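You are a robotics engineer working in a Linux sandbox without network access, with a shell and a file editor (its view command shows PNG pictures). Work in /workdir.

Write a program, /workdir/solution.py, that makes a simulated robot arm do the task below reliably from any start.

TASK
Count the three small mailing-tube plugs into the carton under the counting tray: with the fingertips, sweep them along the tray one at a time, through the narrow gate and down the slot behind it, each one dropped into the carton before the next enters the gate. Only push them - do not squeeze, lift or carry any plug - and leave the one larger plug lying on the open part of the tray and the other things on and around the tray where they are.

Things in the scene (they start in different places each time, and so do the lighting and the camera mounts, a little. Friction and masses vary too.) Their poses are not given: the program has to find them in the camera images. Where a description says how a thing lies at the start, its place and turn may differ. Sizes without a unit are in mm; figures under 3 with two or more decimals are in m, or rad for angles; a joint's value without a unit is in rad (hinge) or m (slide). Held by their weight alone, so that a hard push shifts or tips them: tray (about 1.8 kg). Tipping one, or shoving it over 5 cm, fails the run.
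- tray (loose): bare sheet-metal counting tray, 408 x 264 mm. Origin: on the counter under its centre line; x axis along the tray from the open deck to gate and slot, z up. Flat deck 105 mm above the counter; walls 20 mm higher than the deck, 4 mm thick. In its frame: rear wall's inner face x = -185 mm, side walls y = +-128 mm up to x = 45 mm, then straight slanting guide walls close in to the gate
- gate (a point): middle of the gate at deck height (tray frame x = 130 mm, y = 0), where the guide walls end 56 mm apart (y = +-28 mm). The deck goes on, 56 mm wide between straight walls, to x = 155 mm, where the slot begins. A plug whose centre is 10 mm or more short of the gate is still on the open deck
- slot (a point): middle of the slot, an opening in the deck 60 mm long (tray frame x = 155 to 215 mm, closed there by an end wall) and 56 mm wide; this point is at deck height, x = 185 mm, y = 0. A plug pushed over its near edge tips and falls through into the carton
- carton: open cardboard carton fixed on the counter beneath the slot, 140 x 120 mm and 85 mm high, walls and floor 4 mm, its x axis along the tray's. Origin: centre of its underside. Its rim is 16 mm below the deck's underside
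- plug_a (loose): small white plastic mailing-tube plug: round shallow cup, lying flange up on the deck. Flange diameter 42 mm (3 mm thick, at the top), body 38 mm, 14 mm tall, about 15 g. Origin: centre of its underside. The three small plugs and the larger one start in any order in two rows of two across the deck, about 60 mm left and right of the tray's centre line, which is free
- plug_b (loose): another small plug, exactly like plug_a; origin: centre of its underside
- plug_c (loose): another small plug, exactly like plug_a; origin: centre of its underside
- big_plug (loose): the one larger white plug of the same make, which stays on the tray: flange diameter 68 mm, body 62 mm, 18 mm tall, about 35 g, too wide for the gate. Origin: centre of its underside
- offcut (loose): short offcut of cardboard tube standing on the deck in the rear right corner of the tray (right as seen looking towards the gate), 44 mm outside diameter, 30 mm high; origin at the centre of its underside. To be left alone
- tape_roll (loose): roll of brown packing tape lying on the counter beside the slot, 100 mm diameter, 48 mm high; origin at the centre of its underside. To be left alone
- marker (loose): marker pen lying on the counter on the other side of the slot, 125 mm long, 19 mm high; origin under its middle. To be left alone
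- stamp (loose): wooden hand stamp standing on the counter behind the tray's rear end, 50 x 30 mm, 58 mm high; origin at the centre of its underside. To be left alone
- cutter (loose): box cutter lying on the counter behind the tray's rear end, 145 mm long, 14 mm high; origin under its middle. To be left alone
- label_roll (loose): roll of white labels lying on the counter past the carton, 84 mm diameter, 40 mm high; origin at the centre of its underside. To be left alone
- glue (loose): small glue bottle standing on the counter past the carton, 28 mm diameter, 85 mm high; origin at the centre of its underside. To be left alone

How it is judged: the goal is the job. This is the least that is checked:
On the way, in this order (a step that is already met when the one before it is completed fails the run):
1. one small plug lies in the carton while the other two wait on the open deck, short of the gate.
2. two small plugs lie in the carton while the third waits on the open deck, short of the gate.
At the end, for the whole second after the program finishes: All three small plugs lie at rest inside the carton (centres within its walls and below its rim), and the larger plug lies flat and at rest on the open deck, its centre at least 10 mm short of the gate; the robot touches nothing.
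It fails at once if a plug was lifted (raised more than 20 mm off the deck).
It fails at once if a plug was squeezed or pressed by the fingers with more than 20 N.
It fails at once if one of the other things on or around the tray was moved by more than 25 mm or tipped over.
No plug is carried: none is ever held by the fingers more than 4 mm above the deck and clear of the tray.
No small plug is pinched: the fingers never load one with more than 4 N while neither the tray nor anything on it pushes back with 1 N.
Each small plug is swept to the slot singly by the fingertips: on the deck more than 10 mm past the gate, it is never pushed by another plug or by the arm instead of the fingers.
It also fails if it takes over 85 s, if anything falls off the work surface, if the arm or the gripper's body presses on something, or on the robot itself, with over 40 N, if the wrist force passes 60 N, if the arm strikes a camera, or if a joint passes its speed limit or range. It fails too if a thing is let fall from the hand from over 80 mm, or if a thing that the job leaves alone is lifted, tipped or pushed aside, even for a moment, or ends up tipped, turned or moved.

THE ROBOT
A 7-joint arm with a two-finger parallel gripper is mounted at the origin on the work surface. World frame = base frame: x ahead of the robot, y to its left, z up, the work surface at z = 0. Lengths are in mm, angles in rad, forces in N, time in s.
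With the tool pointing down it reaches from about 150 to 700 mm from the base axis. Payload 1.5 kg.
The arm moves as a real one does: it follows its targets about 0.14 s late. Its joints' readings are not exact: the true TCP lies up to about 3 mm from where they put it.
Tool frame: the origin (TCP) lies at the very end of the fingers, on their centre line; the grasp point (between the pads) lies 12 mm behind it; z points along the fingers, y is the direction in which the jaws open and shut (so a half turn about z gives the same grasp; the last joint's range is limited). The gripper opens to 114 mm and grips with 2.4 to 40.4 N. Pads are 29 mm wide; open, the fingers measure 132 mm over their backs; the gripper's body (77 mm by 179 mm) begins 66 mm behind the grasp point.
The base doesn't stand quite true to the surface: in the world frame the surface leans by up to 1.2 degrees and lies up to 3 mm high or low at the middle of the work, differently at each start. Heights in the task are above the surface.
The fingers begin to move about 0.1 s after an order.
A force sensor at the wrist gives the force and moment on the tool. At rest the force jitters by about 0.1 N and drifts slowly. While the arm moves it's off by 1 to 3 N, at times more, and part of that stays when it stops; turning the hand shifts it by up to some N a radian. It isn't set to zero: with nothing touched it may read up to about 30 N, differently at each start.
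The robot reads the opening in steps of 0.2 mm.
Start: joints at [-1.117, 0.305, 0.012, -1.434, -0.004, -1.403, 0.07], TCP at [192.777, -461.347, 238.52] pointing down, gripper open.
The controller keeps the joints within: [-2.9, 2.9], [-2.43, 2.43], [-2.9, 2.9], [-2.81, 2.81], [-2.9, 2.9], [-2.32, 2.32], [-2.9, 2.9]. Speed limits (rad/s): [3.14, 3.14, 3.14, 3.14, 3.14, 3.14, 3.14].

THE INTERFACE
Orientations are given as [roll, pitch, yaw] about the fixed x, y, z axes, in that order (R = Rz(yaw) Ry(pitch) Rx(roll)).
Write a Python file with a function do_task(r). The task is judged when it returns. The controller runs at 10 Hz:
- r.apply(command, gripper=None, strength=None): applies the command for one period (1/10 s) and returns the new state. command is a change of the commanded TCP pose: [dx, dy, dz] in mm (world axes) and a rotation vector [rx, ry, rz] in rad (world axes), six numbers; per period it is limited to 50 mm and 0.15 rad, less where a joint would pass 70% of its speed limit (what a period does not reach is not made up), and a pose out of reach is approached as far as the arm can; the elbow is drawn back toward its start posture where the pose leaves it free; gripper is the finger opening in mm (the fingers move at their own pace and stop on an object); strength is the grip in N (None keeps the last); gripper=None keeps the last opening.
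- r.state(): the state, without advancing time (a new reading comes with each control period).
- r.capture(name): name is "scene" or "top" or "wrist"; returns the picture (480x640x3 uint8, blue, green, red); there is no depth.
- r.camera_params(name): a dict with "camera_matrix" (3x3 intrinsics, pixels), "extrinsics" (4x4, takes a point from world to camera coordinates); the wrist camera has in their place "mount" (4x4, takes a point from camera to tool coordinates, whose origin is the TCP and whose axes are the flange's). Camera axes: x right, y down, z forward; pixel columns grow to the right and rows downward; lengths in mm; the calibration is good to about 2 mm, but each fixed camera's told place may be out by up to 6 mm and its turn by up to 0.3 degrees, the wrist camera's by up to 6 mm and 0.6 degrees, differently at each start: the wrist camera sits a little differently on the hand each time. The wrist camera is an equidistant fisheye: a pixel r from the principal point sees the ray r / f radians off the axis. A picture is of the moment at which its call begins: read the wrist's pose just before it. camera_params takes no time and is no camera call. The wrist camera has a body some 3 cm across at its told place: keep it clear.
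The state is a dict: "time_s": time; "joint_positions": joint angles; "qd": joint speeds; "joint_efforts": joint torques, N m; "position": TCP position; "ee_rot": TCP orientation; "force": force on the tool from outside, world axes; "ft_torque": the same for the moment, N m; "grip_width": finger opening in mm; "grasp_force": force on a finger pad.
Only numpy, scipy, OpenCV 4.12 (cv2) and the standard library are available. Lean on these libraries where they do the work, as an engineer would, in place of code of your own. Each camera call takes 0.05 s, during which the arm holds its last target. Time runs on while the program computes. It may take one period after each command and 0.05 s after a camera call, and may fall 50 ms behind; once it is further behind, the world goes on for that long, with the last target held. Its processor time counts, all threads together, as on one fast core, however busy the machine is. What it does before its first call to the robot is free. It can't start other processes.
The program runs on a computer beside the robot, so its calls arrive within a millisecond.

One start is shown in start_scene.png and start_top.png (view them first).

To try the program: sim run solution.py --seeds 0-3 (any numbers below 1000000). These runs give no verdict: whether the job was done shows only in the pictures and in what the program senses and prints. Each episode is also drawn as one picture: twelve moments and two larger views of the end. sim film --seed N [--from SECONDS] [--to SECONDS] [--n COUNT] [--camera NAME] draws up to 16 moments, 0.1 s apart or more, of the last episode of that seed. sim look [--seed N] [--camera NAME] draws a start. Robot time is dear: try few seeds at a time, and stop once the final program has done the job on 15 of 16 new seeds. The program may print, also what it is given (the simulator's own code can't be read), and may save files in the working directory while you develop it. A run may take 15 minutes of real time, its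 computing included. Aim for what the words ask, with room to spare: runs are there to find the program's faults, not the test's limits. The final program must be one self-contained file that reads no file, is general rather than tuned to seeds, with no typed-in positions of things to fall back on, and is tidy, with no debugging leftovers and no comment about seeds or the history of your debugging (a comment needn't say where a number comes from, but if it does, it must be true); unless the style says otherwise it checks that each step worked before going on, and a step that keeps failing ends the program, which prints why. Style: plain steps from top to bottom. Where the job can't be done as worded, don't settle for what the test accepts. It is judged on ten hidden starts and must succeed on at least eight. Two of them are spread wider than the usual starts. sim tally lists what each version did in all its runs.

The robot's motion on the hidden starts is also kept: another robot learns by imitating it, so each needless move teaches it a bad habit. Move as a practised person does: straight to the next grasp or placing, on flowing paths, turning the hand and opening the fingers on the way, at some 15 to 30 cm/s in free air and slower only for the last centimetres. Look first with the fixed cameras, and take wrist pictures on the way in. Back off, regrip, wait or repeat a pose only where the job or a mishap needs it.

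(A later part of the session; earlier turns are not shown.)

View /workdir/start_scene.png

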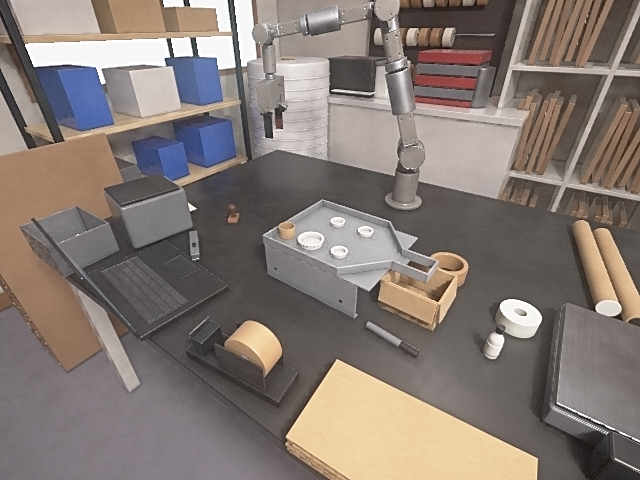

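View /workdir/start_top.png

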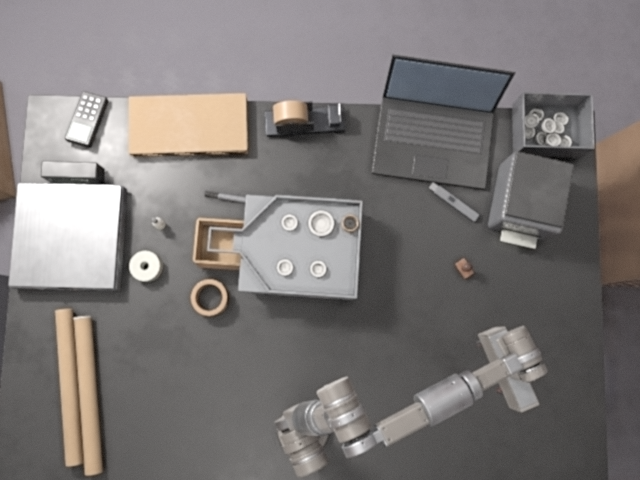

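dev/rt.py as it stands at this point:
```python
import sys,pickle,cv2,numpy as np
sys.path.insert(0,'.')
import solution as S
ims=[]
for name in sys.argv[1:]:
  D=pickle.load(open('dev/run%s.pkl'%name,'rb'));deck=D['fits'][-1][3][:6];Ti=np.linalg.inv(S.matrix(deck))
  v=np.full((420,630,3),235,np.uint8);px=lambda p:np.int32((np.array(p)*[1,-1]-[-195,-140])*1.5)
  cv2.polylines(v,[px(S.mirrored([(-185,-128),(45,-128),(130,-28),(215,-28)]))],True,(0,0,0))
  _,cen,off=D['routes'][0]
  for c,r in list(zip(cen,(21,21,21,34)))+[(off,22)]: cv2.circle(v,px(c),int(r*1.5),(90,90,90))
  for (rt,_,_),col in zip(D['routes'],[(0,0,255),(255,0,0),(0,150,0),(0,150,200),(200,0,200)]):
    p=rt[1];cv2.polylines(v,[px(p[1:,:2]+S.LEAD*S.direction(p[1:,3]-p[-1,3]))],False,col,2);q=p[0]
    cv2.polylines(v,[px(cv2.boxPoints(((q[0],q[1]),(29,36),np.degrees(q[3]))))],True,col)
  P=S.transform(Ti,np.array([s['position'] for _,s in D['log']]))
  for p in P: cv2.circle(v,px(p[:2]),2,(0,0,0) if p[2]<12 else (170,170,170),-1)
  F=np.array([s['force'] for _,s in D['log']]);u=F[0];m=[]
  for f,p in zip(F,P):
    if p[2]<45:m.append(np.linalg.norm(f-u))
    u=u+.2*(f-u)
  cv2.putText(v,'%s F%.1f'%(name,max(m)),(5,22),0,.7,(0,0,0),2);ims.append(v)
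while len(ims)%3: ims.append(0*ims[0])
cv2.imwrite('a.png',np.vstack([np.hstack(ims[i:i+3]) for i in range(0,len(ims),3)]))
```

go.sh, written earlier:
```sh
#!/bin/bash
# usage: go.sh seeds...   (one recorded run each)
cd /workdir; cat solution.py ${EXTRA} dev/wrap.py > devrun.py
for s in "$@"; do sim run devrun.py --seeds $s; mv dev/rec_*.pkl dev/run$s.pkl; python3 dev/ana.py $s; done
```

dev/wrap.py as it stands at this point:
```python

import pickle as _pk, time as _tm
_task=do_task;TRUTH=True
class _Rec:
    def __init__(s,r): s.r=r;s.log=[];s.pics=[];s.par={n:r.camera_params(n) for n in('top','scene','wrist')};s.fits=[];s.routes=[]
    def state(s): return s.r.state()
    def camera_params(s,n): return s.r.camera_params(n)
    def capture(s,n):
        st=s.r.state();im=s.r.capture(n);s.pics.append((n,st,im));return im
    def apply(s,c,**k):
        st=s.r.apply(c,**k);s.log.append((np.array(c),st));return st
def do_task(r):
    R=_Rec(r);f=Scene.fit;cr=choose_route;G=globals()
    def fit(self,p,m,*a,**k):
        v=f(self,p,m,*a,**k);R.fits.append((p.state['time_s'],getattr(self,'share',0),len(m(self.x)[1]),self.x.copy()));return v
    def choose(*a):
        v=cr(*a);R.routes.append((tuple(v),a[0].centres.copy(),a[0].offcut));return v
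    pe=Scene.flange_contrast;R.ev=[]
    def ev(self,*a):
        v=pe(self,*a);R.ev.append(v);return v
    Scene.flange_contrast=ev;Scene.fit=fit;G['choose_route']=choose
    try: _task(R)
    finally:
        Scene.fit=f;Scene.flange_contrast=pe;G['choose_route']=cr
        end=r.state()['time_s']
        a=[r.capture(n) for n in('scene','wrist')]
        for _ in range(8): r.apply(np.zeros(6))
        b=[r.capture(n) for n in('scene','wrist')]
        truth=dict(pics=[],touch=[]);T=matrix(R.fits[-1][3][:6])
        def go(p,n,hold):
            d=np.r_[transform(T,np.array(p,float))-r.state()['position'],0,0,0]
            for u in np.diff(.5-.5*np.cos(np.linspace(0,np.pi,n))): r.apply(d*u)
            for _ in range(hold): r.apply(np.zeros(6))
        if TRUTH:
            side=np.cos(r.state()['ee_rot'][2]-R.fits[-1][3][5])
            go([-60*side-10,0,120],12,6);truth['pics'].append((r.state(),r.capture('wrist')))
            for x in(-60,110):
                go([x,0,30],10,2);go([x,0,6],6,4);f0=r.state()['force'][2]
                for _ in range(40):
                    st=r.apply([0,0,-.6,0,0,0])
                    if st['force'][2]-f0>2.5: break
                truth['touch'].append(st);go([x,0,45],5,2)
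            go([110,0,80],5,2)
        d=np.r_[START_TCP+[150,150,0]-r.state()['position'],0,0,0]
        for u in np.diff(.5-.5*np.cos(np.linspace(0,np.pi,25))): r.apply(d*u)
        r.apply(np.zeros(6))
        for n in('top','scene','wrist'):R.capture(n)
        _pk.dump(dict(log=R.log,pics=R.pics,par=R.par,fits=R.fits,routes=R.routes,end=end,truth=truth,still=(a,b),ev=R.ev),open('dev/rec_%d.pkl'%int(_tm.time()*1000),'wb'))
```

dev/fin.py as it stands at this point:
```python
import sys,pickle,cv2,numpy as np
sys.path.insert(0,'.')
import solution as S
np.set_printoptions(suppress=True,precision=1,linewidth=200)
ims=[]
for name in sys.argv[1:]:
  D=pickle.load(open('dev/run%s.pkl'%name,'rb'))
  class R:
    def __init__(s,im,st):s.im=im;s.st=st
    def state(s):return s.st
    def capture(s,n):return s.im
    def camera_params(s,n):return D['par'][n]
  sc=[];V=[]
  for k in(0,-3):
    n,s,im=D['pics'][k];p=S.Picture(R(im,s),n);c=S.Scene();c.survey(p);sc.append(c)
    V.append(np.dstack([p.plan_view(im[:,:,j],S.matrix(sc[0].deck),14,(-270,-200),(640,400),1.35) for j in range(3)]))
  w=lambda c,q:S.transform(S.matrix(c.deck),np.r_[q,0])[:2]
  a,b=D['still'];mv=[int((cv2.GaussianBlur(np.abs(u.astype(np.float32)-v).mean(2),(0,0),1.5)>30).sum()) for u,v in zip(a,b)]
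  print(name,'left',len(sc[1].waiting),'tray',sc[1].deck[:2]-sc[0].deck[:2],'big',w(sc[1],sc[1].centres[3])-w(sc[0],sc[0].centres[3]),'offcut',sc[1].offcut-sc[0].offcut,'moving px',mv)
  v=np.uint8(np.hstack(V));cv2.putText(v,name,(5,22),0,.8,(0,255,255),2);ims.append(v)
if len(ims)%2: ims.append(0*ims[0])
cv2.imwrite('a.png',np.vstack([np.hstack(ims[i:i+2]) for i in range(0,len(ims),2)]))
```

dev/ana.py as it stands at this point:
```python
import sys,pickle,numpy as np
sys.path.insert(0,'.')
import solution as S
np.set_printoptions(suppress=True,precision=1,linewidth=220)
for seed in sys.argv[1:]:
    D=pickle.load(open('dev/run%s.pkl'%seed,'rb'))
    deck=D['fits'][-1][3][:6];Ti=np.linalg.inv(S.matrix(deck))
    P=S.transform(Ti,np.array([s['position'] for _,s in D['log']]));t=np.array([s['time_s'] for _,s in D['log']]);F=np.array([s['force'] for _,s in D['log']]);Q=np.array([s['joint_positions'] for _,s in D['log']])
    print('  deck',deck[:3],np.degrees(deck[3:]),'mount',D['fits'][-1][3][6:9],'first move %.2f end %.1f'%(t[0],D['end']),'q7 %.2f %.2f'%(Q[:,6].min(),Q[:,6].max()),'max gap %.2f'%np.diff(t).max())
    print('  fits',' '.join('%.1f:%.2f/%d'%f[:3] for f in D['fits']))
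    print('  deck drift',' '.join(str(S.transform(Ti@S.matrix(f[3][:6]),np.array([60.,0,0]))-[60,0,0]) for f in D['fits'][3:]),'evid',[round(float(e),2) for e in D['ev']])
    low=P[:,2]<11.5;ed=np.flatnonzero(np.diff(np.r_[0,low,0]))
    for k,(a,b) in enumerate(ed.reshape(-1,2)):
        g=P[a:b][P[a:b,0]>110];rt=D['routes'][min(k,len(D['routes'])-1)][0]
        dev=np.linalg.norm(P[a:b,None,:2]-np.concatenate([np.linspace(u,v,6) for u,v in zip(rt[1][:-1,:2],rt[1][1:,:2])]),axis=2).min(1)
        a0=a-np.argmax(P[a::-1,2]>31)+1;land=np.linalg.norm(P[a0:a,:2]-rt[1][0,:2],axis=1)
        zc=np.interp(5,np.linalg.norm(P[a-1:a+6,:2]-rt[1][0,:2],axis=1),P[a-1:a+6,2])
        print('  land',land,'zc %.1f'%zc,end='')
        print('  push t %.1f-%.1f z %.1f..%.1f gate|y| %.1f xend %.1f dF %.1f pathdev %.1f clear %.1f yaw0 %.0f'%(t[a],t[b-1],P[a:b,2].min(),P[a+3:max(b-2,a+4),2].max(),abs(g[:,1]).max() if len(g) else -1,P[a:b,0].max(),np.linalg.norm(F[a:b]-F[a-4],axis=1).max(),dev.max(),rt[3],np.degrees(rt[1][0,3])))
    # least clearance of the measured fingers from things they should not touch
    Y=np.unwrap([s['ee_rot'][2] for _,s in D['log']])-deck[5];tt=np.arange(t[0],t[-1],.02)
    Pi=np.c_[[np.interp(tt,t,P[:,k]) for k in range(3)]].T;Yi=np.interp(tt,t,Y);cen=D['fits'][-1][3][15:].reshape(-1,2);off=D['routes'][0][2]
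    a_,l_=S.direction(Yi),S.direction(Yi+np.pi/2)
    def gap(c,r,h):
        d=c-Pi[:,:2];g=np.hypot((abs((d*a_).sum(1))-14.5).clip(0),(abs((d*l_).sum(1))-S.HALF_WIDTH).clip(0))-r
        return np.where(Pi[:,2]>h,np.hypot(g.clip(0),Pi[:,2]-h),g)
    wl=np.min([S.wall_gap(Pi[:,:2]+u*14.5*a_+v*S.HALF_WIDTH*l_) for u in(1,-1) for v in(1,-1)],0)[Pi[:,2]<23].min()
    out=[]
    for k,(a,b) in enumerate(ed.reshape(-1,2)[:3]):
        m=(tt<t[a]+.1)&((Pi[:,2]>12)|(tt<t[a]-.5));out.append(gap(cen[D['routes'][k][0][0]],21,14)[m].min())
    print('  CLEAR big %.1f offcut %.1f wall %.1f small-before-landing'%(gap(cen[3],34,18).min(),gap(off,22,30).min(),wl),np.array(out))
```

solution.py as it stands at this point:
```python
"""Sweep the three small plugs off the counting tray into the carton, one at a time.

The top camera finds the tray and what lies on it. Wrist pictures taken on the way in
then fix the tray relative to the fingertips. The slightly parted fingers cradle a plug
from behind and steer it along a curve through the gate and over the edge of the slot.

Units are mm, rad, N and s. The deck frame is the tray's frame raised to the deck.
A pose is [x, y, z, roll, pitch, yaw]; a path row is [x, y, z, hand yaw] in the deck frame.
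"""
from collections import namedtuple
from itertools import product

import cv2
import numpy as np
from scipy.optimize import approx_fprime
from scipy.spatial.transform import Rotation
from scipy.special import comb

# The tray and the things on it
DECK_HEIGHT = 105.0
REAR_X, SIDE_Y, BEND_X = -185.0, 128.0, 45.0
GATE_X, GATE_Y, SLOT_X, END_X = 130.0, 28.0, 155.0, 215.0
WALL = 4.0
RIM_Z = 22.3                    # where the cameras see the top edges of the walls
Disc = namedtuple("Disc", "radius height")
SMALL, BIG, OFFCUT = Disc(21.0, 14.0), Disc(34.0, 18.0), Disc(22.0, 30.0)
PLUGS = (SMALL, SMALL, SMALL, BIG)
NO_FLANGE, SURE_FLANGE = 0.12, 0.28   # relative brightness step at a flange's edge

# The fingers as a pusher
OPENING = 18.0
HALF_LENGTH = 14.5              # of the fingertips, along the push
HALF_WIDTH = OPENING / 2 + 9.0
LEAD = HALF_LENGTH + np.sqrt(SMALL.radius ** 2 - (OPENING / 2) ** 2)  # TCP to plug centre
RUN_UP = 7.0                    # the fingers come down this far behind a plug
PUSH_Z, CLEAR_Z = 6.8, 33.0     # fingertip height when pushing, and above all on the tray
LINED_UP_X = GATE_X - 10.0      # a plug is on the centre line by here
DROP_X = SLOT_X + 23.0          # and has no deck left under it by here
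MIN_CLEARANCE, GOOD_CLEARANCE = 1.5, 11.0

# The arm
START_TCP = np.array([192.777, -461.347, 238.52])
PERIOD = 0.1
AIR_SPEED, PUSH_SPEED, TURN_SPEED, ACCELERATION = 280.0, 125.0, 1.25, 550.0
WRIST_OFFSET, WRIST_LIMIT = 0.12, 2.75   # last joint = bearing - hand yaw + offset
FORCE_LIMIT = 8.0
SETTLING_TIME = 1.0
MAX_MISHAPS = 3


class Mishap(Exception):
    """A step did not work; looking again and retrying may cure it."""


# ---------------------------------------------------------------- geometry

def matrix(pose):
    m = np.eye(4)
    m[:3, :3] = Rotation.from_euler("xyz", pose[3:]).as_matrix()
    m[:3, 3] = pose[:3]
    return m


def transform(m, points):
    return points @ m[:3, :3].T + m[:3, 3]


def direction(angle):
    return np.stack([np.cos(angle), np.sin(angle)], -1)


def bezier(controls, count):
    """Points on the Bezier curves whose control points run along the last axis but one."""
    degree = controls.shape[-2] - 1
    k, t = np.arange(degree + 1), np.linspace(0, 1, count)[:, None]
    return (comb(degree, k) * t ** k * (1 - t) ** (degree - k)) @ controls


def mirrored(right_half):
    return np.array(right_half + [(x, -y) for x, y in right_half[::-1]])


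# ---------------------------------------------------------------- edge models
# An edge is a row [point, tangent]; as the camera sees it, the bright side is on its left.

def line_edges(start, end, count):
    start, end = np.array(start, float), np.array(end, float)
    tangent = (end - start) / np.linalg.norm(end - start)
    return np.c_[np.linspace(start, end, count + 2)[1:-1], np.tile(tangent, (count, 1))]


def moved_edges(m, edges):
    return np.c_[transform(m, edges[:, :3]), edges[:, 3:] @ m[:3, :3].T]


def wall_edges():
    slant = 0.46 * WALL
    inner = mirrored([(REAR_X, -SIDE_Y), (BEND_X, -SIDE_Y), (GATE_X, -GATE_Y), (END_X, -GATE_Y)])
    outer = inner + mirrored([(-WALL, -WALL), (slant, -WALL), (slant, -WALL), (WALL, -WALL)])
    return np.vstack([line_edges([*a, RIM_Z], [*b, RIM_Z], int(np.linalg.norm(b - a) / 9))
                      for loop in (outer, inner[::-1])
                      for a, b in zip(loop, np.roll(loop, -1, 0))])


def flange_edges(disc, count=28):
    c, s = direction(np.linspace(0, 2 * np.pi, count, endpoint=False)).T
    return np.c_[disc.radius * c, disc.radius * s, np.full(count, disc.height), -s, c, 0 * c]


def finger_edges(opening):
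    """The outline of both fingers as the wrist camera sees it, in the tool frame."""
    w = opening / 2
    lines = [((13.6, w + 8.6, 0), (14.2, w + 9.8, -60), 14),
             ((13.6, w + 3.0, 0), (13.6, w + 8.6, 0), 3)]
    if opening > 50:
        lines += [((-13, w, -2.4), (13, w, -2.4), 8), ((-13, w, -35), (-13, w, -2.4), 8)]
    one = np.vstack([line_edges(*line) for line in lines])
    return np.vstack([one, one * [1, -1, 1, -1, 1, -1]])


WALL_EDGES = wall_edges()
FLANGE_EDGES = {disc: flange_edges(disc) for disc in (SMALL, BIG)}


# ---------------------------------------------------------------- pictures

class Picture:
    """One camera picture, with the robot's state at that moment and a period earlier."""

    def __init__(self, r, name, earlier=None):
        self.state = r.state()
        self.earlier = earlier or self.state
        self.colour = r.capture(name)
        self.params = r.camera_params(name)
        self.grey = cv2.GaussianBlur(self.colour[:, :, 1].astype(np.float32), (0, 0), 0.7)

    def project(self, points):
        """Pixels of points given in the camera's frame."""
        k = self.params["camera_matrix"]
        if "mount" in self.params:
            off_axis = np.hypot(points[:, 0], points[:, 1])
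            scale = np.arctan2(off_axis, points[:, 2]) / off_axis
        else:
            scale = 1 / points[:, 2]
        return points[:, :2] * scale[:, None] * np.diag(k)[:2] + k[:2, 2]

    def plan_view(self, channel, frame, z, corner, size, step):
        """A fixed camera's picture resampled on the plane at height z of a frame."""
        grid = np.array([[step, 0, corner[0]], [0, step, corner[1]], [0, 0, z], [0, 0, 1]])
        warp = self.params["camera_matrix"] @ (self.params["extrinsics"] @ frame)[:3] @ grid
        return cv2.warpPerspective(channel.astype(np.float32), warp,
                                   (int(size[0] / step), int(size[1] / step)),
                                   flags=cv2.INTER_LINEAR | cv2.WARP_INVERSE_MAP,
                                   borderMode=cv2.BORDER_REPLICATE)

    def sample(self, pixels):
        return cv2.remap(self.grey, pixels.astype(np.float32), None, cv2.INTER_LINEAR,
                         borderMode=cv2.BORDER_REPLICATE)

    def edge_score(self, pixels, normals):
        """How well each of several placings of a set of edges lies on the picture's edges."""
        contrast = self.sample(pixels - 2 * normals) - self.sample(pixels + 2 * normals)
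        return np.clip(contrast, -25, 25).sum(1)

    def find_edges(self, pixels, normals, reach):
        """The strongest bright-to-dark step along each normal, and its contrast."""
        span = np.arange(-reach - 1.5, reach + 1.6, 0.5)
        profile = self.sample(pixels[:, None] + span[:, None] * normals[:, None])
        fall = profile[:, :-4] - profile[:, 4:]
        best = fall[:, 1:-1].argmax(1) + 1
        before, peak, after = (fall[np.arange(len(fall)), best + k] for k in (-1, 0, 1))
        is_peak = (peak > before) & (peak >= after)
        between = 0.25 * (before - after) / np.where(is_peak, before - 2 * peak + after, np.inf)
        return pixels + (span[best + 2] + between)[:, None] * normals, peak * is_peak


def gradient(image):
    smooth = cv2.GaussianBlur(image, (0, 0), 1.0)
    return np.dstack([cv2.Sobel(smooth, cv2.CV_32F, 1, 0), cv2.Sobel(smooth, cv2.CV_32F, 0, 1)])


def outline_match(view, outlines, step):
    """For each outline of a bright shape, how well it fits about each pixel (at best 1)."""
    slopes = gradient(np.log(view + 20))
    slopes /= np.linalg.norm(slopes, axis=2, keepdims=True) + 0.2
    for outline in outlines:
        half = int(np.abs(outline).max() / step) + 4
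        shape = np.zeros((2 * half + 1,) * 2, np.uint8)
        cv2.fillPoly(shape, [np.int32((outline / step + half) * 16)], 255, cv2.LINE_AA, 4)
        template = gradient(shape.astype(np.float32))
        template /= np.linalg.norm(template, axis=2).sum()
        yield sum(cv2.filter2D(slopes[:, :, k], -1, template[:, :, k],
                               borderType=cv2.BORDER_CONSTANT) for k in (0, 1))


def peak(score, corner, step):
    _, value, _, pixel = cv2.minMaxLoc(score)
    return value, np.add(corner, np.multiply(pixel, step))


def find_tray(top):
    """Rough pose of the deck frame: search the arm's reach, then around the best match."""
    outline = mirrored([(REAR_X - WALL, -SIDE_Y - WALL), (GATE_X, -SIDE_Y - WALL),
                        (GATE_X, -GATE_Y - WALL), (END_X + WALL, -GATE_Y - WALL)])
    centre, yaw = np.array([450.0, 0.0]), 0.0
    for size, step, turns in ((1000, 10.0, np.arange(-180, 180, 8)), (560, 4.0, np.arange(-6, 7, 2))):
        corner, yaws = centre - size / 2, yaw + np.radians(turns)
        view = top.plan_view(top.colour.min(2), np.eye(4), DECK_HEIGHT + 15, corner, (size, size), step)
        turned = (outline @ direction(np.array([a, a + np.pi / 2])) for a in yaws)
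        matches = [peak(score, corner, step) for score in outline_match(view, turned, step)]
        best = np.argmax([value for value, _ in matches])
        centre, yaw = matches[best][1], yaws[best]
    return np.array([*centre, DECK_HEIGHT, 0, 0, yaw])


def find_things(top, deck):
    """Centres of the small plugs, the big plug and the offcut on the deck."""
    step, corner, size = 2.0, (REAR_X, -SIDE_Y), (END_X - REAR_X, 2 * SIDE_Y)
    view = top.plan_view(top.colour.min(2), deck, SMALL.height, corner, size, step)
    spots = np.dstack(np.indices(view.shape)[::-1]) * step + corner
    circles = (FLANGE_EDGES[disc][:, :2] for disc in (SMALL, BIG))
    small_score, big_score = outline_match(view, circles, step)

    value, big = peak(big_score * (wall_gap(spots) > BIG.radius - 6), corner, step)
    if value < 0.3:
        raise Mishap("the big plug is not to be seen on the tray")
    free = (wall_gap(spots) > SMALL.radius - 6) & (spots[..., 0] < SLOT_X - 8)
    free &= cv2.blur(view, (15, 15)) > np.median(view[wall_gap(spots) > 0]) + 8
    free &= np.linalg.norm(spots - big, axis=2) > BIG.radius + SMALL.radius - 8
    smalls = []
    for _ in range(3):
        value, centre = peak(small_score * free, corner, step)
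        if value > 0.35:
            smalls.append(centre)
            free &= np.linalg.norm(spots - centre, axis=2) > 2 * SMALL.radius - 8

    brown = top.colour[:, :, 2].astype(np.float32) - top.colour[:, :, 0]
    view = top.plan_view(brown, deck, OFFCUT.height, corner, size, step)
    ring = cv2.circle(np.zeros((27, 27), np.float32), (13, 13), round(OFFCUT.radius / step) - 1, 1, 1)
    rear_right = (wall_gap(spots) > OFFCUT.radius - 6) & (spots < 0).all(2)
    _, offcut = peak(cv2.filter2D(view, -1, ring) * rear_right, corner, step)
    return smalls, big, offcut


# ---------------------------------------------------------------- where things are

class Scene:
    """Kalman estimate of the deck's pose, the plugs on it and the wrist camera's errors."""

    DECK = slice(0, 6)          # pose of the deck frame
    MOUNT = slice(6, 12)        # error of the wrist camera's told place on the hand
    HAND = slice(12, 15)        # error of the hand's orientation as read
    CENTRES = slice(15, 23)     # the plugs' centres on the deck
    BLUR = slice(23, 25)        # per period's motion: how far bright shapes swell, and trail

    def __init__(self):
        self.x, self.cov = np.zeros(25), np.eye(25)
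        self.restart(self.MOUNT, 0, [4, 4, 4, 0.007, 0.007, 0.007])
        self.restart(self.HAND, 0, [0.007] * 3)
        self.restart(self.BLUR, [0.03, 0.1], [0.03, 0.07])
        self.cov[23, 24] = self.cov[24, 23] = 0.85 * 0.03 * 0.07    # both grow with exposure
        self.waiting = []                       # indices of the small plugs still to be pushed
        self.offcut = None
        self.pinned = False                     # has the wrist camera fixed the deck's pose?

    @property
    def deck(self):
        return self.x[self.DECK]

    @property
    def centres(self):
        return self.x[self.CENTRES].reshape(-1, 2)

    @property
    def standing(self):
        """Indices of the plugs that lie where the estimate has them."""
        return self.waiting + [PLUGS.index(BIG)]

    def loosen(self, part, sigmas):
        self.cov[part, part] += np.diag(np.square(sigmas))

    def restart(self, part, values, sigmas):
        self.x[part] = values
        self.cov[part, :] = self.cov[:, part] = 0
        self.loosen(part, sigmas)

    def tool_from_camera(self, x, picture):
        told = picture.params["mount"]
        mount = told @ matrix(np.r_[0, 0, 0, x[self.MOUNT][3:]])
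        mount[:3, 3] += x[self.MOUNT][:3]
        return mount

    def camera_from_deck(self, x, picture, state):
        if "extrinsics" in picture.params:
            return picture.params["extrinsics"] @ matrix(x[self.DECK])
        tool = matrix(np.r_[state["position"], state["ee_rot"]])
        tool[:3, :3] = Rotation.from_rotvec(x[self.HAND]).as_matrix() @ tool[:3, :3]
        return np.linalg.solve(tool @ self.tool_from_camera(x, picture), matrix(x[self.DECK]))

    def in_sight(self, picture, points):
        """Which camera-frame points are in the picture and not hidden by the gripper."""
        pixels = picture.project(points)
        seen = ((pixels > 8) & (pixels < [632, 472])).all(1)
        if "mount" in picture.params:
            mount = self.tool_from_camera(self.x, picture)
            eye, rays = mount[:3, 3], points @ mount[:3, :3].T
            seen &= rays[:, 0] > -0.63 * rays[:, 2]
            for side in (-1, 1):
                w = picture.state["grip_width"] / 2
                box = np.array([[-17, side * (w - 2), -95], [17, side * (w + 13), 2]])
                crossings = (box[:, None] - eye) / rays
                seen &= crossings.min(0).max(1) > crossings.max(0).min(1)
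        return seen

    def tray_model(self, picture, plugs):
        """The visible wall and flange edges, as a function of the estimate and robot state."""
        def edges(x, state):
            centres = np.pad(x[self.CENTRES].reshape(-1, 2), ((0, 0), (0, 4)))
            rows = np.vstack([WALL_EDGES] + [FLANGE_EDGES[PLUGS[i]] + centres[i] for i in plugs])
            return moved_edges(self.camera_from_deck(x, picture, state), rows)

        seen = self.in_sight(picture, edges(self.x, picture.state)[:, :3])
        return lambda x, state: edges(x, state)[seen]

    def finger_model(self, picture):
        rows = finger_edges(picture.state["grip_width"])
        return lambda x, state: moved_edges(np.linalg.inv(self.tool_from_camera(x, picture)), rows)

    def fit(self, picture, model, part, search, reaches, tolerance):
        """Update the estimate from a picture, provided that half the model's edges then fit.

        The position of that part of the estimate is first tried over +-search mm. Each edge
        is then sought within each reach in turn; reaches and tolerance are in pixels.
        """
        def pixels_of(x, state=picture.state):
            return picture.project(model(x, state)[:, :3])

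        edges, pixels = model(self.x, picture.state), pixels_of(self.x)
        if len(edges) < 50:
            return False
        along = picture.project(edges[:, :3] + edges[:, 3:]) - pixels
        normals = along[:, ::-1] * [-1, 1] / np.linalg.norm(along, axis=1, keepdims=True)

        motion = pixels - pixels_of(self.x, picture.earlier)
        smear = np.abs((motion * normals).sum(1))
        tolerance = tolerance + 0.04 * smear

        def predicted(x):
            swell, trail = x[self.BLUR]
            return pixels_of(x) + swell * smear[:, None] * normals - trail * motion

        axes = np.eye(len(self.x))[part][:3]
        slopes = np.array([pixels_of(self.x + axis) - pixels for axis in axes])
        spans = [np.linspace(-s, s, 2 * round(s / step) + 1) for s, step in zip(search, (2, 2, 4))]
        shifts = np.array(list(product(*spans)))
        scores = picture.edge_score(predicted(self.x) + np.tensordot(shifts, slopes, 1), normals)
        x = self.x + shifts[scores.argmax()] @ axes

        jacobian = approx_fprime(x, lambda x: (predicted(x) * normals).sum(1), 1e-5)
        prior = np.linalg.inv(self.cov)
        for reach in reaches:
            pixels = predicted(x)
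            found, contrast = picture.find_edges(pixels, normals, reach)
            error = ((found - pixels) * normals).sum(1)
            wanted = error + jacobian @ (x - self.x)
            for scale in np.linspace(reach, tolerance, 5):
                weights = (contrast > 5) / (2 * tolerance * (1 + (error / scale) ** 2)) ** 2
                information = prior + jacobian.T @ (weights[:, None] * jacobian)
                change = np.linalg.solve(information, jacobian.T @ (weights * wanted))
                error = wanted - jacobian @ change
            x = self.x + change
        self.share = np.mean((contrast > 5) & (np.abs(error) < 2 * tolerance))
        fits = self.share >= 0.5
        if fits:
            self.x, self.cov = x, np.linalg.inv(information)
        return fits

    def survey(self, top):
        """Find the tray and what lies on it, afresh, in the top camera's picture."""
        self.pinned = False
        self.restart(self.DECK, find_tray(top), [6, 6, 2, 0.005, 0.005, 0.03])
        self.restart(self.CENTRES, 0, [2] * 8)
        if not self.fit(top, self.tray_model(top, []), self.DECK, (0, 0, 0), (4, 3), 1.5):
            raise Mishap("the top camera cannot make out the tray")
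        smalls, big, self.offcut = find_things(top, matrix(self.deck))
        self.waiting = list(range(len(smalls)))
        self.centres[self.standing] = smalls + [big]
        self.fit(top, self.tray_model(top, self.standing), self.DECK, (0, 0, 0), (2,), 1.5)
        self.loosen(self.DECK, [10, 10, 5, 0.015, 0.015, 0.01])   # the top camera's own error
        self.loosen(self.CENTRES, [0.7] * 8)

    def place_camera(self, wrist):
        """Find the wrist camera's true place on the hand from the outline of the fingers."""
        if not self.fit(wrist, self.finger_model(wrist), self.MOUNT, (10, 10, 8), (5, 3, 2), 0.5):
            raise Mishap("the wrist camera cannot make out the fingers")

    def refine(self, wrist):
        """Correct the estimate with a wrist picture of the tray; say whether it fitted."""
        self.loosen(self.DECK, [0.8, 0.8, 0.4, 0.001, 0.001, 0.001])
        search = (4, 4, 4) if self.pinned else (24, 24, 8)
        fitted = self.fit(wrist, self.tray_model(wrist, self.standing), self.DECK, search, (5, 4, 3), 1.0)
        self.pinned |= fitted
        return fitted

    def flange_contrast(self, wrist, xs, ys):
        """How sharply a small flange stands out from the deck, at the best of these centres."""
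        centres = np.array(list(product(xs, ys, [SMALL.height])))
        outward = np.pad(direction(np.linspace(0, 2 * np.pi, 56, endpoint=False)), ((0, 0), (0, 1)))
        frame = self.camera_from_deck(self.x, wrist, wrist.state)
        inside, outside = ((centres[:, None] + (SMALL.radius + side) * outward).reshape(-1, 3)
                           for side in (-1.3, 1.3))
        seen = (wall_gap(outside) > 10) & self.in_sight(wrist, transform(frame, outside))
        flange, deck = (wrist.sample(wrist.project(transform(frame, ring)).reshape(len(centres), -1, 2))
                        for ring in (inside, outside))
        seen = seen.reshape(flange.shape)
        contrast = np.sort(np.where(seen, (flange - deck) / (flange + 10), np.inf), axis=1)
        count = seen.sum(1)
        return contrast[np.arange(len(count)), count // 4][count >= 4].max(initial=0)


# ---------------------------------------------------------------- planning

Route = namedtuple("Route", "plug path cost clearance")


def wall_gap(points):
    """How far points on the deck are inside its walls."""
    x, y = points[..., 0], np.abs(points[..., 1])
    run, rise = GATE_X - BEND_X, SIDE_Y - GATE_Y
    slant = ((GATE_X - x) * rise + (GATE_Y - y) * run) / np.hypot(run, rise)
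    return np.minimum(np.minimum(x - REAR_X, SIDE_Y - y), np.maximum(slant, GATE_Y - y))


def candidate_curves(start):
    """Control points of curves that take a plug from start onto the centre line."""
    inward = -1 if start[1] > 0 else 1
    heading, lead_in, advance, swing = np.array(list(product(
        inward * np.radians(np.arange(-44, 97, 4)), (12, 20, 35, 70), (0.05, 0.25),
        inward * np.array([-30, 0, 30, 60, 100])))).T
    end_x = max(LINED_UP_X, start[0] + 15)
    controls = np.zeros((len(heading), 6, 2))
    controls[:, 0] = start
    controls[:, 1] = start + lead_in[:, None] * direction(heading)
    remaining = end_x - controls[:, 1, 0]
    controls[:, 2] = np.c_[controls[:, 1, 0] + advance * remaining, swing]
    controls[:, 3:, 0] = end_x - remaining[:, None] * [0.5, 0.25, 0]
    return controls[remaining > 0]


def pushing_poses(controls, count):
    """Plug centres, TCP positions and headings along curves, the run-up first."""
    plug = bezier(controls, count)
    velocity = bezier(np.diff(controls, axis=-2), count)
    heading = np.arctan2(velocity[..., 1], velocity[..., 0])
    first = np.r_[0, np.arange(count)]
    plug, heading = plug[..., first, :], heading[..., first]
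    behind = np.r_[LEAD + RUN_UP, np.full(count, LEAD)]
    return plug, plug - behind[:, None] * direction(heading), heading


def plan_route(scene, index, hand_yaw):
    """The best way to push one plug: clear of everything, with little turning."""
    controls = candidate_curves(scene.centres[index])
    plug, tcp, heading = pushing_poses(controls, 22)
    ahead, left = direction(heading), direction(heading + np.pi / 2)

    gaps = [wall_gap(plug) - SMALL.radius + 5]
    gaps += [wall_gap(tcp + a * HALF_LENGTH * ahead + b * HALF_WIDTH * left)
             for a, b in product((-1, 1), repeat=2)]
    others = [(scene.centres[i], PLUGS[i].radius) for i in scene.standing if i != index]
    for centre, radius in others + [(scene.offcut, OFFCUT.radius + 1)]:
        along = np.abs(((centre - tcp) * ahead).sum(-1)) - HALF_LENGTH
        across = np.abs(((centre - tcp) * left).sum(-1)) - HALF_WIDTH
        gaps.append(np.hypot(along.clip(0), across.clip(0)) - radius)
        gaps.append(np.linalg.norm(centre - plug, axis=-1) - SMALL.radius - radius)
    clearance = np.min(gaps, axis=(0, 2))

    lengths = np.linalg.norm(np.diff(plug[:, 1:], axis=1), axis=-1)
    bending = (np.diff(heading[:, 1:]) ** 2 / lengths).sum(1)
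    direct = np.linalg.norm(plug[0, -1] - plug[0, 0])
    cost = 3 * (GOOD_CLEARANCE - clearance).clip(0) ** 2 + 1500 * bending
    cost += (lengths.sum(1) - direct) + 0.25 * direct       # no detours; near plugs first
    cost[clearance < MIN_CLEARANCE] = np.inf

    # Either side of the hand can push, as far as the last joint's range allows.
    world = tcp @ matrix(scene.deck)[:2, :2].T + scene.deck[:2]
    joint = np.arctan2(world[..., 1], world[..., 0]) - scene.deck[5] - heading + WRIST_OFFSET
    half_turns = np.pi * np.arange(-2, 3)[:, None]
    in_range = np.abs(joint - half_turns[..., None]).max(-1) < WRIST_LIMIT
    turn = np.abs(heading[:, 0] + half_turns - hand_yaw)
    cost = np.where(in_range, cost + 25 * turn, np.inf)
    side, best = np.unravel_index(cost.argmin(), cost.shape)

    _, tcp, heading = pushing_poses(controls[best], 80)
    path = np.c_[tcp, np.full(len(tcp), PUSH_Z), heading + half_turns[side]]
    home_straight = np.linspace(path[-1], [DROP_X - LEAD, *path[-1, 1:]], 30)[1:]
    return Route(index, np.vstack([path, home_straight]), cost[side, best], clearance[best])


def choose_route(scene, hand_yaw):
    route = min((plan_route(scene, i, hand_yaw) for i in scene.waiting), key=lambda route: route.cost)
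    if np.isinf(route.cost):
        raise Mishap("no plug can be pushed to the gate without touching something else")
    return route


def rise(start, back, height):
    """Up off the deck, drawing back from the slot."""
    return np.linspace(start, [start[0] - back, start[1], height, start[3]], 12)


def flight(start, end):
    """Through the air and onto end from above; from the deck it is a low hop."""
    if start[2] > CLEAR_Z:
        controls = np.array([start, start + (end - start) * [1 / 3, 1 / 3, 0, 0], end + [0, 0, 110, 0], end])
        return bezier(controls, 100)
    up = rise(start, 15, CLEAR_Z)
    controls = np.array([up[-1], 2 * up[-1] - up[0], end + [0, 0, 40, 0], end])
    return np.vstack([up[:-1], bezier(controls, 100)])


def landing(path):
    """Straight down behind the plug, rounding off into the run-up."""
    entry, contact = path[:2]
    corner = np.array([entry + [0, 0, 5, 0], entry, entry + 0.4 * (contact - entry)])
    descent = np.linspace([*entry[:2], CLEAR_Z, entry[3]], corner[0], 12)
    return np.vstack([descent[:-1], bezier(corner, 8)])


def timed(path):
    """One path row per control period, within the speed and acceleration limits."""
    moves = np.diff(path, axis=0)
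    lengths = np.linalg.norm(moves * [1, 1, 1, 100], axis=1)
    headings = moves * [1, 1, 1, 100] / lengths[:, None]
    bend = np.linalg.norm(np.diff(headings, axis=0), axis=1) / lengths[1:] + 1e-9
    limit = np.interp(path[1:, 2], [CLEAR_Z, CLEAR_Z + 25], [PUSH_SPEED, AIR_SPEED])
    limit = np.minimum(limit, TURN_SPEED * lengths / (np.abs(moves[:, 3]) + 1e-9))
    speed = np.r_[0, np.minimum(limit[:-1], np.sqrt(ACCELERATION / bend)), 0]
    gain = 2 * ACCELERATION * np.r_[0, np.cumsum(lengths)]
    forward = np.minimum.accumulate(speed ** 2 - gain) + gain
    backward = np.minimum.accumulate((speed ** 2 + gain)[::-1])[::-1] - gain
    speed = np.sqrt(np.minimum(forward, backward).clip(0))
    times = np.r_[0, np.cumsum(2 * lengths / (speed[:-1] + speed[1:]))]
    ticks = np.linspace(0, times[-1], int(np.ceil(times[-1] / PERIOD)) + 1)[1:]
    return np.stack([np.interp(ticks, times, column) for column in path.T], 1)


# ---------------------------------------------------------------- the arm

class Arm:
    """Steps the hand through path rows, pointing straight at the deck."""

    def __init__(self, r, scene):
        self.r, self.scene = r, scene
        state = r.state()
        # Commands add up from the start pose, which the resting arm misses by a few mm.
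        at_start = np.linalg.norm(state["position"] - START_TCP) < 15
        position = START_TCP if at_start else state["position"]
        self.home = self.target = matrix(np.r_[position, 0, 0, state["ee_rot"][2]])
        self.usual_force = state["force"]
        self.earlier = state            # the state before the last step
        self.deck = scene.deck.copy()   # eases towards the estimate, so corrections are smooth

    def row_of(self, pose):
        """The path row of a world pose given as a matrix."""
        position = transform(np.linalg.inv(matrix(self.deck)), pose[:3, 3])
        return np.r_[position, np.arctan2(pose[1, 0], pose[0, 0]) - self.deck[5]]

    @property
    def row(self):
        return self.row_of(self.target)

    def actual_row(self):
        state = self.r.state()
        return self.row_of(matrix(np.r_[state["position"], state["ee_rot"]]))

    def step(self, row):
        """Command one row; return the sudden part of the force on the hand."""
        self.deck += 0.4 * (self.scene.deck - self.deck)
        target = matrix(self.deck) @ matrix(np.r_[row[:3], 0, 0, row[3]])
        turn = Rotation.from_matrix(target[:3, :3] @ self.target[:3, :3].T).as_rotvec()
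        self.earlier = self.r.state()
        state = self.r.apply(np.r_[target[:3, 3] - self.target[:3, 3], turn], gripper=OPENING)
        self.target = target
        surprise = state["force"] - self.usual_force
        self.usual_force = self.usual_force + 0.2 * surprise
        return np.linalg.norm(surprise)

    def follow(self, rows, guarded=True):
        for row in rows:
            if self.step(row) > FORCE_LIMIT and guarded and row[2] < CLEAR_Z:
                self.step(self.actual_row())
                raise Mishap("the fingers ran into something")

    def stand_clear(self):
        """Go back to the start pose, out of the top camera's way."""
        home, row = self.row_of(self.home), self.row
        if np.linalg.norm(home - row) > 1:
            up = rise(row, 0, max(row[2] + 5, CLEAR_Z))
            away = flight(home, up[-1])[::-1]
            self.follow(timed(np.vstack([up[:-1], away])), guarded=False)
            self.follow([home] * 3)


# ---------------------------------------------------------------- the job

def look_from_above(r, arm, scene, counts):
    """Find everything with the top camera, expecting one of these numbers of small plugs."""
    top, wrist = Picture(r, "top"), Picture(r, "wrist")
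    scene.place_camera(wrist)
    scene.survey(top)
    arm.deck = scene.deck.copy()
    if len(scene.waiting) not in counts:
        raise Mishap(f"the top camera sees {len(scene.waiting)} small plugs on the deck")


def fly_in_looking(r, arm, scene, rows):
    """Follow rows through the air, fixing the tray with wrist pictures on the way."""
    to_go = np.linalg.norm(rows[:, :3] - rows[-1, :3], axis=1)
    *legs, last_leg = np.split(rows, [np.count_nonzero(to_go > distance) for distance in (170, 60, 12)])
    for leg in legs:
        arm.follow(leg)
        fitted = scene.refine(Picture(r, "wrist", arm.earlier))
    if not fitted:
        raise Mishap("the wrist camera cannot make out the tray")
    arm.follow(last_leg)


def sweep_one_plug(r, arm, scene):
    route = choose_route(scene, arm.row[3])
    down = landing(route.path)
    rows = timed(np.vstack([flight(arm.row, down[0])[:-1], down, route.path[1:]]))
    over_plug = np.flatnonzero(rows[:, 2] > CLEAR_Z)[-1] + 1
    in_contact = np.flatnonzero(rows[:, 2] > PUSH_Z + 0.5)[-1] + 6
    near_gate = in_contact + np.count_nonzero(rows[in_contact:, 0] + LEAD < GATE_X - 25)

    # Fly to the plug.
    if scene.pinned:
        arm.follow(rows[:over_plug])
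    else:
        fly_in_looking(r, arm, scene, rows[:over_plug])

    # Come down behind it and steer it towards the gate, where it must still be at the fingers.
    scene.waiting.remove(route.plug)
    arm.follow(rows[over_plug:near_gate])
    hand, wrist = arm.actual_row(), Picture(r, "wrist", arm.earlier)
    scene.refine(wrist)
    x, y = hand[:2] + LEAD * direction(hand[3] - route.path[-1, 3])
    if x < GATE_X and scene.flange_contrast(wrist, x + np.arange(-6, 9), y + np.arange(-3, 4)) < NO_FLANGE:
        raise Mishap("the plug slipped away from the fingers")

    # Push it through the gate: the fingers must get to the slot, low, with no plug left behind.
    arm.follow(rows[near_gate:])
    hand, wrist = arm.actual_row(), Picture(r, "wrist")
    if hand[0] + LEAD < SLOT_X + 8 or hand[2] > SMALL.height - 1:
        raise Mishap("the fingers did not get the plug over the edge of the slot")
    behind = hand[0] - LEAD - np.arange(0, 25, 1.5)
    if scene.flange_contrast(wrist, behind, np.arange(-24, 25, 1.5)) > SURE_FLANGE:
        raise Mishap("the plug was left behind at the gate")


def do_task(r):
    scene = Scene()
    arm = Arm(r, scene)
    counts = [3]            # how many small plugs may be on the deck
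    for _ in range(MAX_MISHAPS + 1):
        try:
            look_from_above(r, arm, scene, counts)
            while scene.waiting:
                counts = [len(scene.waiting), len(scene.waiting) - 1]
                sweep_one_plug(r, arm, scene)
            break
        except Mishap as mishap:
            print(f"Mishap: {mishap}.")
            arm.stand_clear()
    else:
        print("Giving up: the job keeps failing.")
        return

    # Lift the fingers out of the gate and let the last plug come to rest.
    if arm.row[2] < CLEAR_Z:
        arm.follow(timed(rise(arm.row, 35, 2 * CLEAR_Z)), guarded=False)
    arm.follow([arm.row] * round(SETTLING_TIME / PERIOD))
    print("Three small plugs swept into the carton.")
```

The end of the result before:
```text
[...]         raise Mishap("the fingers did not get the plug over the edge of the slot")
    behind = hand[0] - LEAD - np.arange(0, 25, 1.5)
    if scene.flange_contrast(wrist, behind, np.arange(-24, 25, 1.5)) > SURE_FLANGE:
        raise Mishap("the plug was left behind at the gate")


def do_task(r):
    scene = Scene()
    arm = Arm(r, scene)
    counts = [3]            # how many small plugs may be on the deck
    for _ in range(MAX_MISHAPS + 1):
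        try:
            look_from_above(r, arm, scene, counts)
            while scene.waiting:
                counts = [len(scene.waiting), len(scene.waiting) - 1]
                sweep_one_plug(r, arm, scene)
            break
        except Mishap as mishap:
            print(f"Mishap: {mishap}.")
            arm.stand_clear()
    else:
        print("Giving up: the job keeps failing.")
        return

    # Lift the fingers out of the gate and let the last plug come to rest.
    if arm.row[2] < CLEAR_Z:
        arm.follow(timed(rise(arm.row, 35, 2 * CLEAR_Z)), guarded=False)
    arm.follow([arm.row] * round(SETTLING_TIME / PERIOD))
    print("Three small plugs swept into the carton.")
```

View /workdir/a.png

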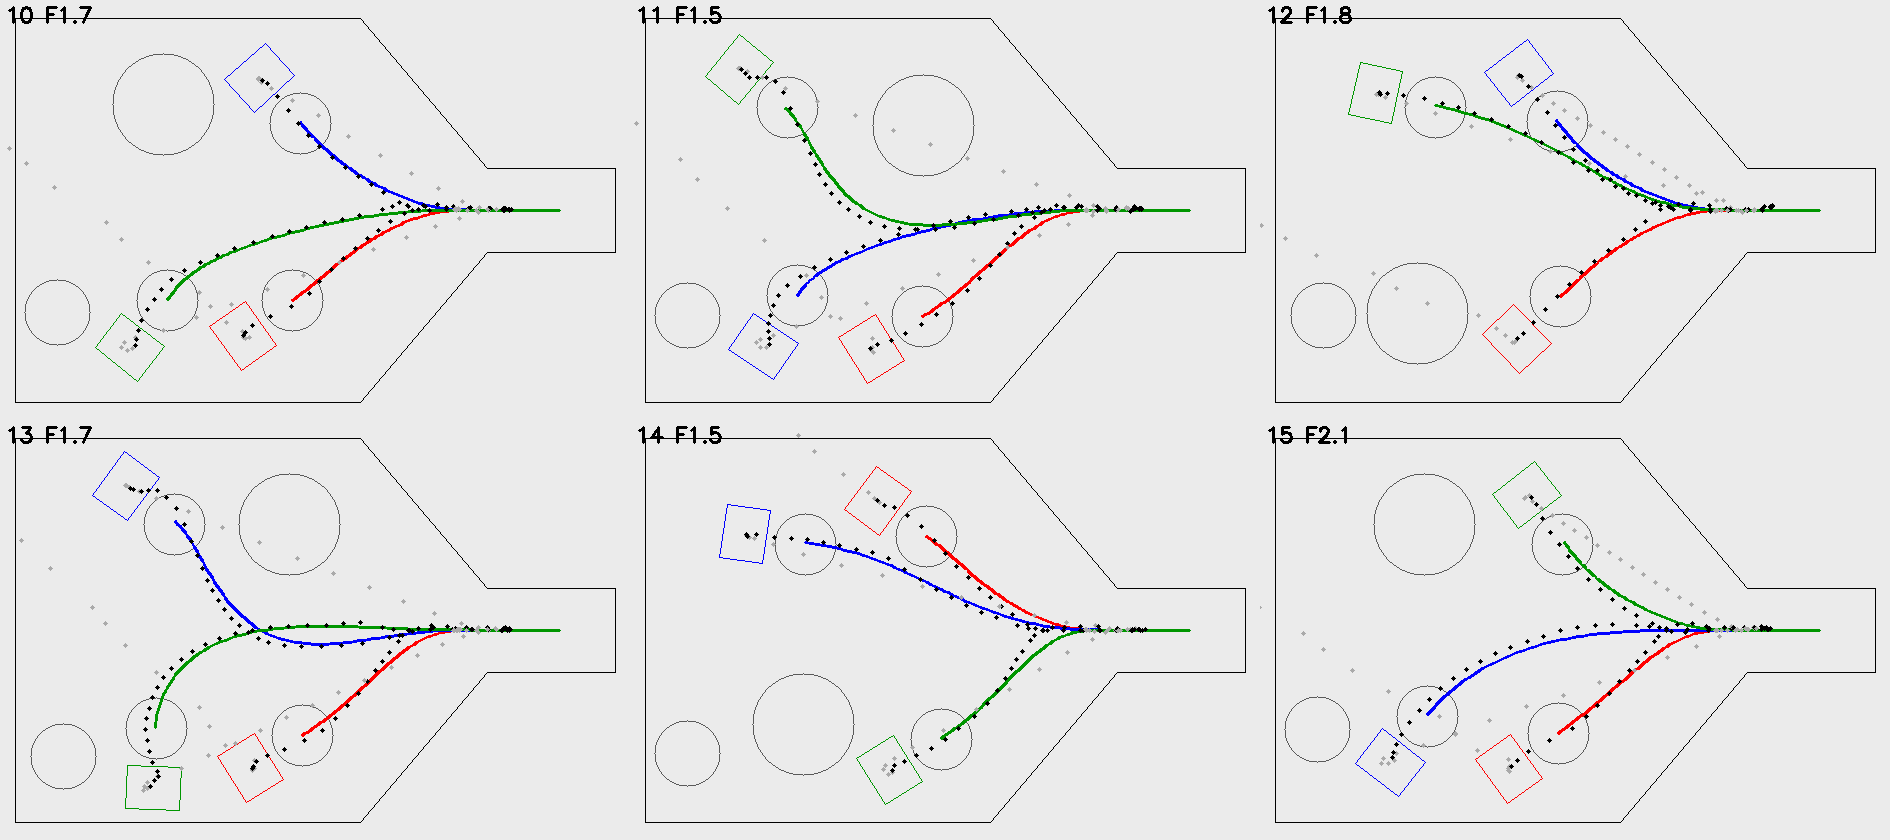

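```bash
cd /workdir; python3 - <<'E'
exec(open('dev/edit.py').read())
between('    """The outline of both fingers',"    one = np.vstack",'''    """The outline of both open fingers as the wrist camera sees it, in the tool frame."""
    w = opening / 2
    lines = [((13.6, w + 8.6, 0), (14.2, w + 9.8, -60), 14),    # back
             ((13.6, w + 3.0, 0), (13.6, w + 8.6, 0), 3),       # tip
             ((-13, w, -2.4), (13, w, -2.4), 8),                # end of the pad
             ((-13, w, -35), (-13, w, -2.4), 8)]                # far side of the pad
''')
rep("    slant = 0.46 * WALL\n","    slant = 0.46 * WALL     # mitre of the guide walls\n")
rep("-0.63 * rays[:, 2]\n","-0.63 * rays[:, 2]     # beyond this lies the gripper's body\n")
rep("""            for side in (-1, 1):
                w = picture.state["grip_width"] / 2
""","""            w = picture.state["grip_width"] / 2
            for side in (-1, 1):                        # a box around each finger
""")
between("    def fit(self","        def pixels_of",'''    def fit(self, picture, model, reaches, tolerance, share=0.5, search=(0, 0, 0), part=DECK):
        """Update the estimate from a picture, provided that this share of the edges then fits.

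        The position in that part of the estimate is first tried over +-search mm. Each edge
        is then sought within each reach in turn; reaches and tolerance are in pixels.
        """
''')
rep("""        self.share = np.mean((contrast > 5) & (np.abs(error) < 2 * tolerance))
        fits = self.share >= 0.5
""","""        fits = np.mean((contrast > 5) & (np.abs(error) < 2 * tolerance)) >= share
""")
rep("self.tray_model(top, []), self.DECK, (0, 0, 0), (4, 3), 1.5)","self.tray_model(top, []), reaches=(4, 3), tolerance=1.5)")
rep("self.standing), self.DECK, (0, 0, 0), (2,), 1.5)","self.standing), reaches=(2,), tolerance=1.5)")
between("        if not self.fit(wrist, self.finger_model","    def flange_contrast",'''        self.camera_placed = self.fit(wrist, self.finger_model(wrist), reaches=(5, 3, 2),
                                      tolerance=0.5, search=(10, 10, 8), part=self.MOUNT)
        if not self.camera_placed:
            raise Mishap("the wrist camera cannot make out the fingers")

    def refine(self, wrist):
        """Correct the estimate with a wrist picture of the tray; say whether it fitted."""
        self.loosen(self.DECK, [0.8, 0.8, 0.4, 0.001, 0.001, 0.001])
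        return self.fit(wrist, self.tray_model(wrist, self.standing), reaches=(5, 4, 3),
                        tolerance=1.0, share=0.7, search=(4, 4, 4) if self.pinned else (24, 24, 8))

''')
rep("        self.offcut = None\n","        self.offcut = None\n        self.camera_placed = False\n")
rep('''    top, wrist = Picture(r, "top"), Picture(r, "wrist")
    scene.place_camera(wrist)
    scene.survey(top)
''','''    if not scene.camera_placed:
        scene.place_camera(Picture(r, "wrist"))
    scene.survey(Picture(r, "top"))
''')
rep('''        fitted = scene.refine(Picture(r, "wrist", arm.earlier))
    if not fitted:''','''        scene.pinned = scene.refine(Picture(r, "wrist", arm.earlier))
    if not scene.pinned:''')
rep('"plug path cost clearance"','"plug path cost"');rep(", cost[side, best], clearance[best])",", cost[side, best])")
rep("    gaps = [wall_gap(plug) - SMALL.radius + 5]\n","    gaps = [wall_gap(plug) - SMALL.radius + 5]      # a plug may slide along a wall\n")
rep('''    lengths = np.linalg.norm(moves * [1, 1, 1, 100], axis=1)
    headings = moves * [1, 1, 1, 100] / lengths[:, None]
    bend = np.linalg.norm(np.diff(headings, axis=0), axis=1) / lengths[1:] + 1e-9
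''','''    strides = moves * [1, 1, 1, 100]        # a radian of turn counts as 100 mm
    lengths = np.linalg.norm(strides, axis=1)
    bend = np.linalg.norm(np.diff(strides / lengths[:, None], axis=0), axis=1) / lengths[1:] + 1e-9
''')
rep("""        controls = np.array([start, start + (end - start) * [1 / 3, 1 / 3, 0, 0], end + [0, 0, 110, 0], end])
        return bezier(controls, 100)
""","""        level = start + (end - start) * [1 / 3, 1 / 3, 0, 0]
        return bezier(np.array([start, level, end + [0, 0, 110, 0], end]), 100)
""")
rep("""    if x < GATE_X and scene.flange_contrast(wrist, x + np.arange(-6, 9), y + np.arange(-3, 4)) < NO_FLANGE:
""","""    contrast = scene.flange_contrast(wrist, x + np.arange(-6, 9), y + np.arange(-3, 4))
    if x < GATE_X and contrast < NO_FLANGE:
""")
rep("""    *legs, last_leg = np.split(rows, [np.count_nonzero(to_go > distance) for distance in (170, 60, 12)])
""","""    *legs, last_leg = np.split(rows, [np.count_nonzero(to_go > mm) for mm in LOOK_DISTANCES])
""")
rep("FORCE_LIMIT = 8.0\n","LOOK_DISTANCES = (170, 60, 12)  # wrist pictures are taken this far from the first descent\nFORCE_LIMIT = 8.0\n")
rep("def sweep_one_plug(r, arm, scene):\n",'def sweep_one_plug(r, arm, scene):\n    """One flowing move: over to the next plug, down behind it and on to the slot."""\n')
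save()
w=open('dev/wrap.py').read()
w=w.replace("getattr(self,'share',0),len(m(self.x)[1])","float(v),len(m(self.x,p.state))").replace("TRUTH=True","TRUTH=False")
w=w.replace("R.routes.append((tuple(v),","R.routes.append((tuple(v)+(0,),")
open('dev/wrap.py','w').write(w)
f=open('dev/fin.py').read().replace("for k in(0,-3):","for k in(1,-3):")
open('dev/fin.py','w').write(f)
a=open('dev/ana.py').read().replace("clear %.1f yaw0","cost %.0f yaw0").replace("rt[3]","rt[2]")
open('dev/ana.py','w').write(a)
E
cat > dev/fault.py <<'E'

_cr=choose_route;_n=[0]
def choose_route(scene,yaw):
    rt=_cr(scene,yaw);_n[0]+=1
    if _n[0]==2:
        p=rt.path.copy();k=np.interp(np.arange(len(p)),[0,25,70],[1,1,0])
        p[:,:2]+=(np.sign(p[0,1])*-24*k)[:,None]*np.array([0,1.]);rt=rt._replace(path=p)
    return rt
E
EXTRA=dev/fault.py dev/go.sh 16 2>&1 | grep -v -e '^1 run' -e 'deck drift'; python3 dev/fin.py 16; python3 dev/rt.py 16; sim film --seed 16 --from 6.5 --to 26 --n 16 --camera wrist
```

View /workdir/a.png

```text
seed 16: ran (28.88 s, 1.28 s of it while the program computed)
  peaks (forces smoothed over 0.04 s; joint_speed as a share of its limit): {'wrist_N': 10.46, 'joint_speed': 0.43}
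  printed:
    Mishap: the fingers ran into something.
    Three small plugs swept into the carton.
seed 16 drawn, picture: /workdir/pics/film_20_16.png
  deck [551.3  50.8 106.2] [ 0.1  0.6 85.2] mount [2.8 0.2 0.7] first move 0.71 end 23.9 q7 0.01 2.48 max gap 0.67
  fits 0.0:1.00/66 0.1:1.00/264 0.1:1.00/376 2.6:1.00/150 3.1:1.00/191 3.5:1.00/184 5.3:1.00/109 11.5:1.00/264 11.5:1.00/348 13.9:1.00/116 14.4:1.00/171 14.7:1.00/187 16.2:1.00/76 21.2:1.00/89
  land [3.7 4.2] zc 7.0  push t 4.1-6.7 z 3.8..9.6 gate|y| 0.6 xend 145.8 dF 1.4 pathdev 4.7 cost 55 yaw0 -148
  land [1.5 0.9 3.1] zc 44.7  push t 8.3-8.5 z 8.9..18.6 gate|y| -1.0 xend -22.9 dF 2.7 pathdev 2.9 cost 57 yaw0 -208
  land [1.  1.3] zc 6.4  push t 15.3-17.5 z 5.3..6.8 gate|y| 1.5 xend 146.8 dF 3.7 pathdev 2.4 cost 60 yaw0 -204
  land [0.7 0.4] zc 7.7  push t 19.4-22.4 z 5.0..7.0 gate|y| 1.3 xend 146.7 dF 1.9 pathdev 2.2 cost 68 yaw0 -188
  CLEAR big 10.0 offcut 79.9 wall 8.4 small-before-landing [99.5 28.4  5.4]
16 left 0 tray [ 0.5 -0.1] big [0.4 0. ] offcut [0. 0.] moving px [346, 66]
picture: /workdir/pics/part_0_16.png
```

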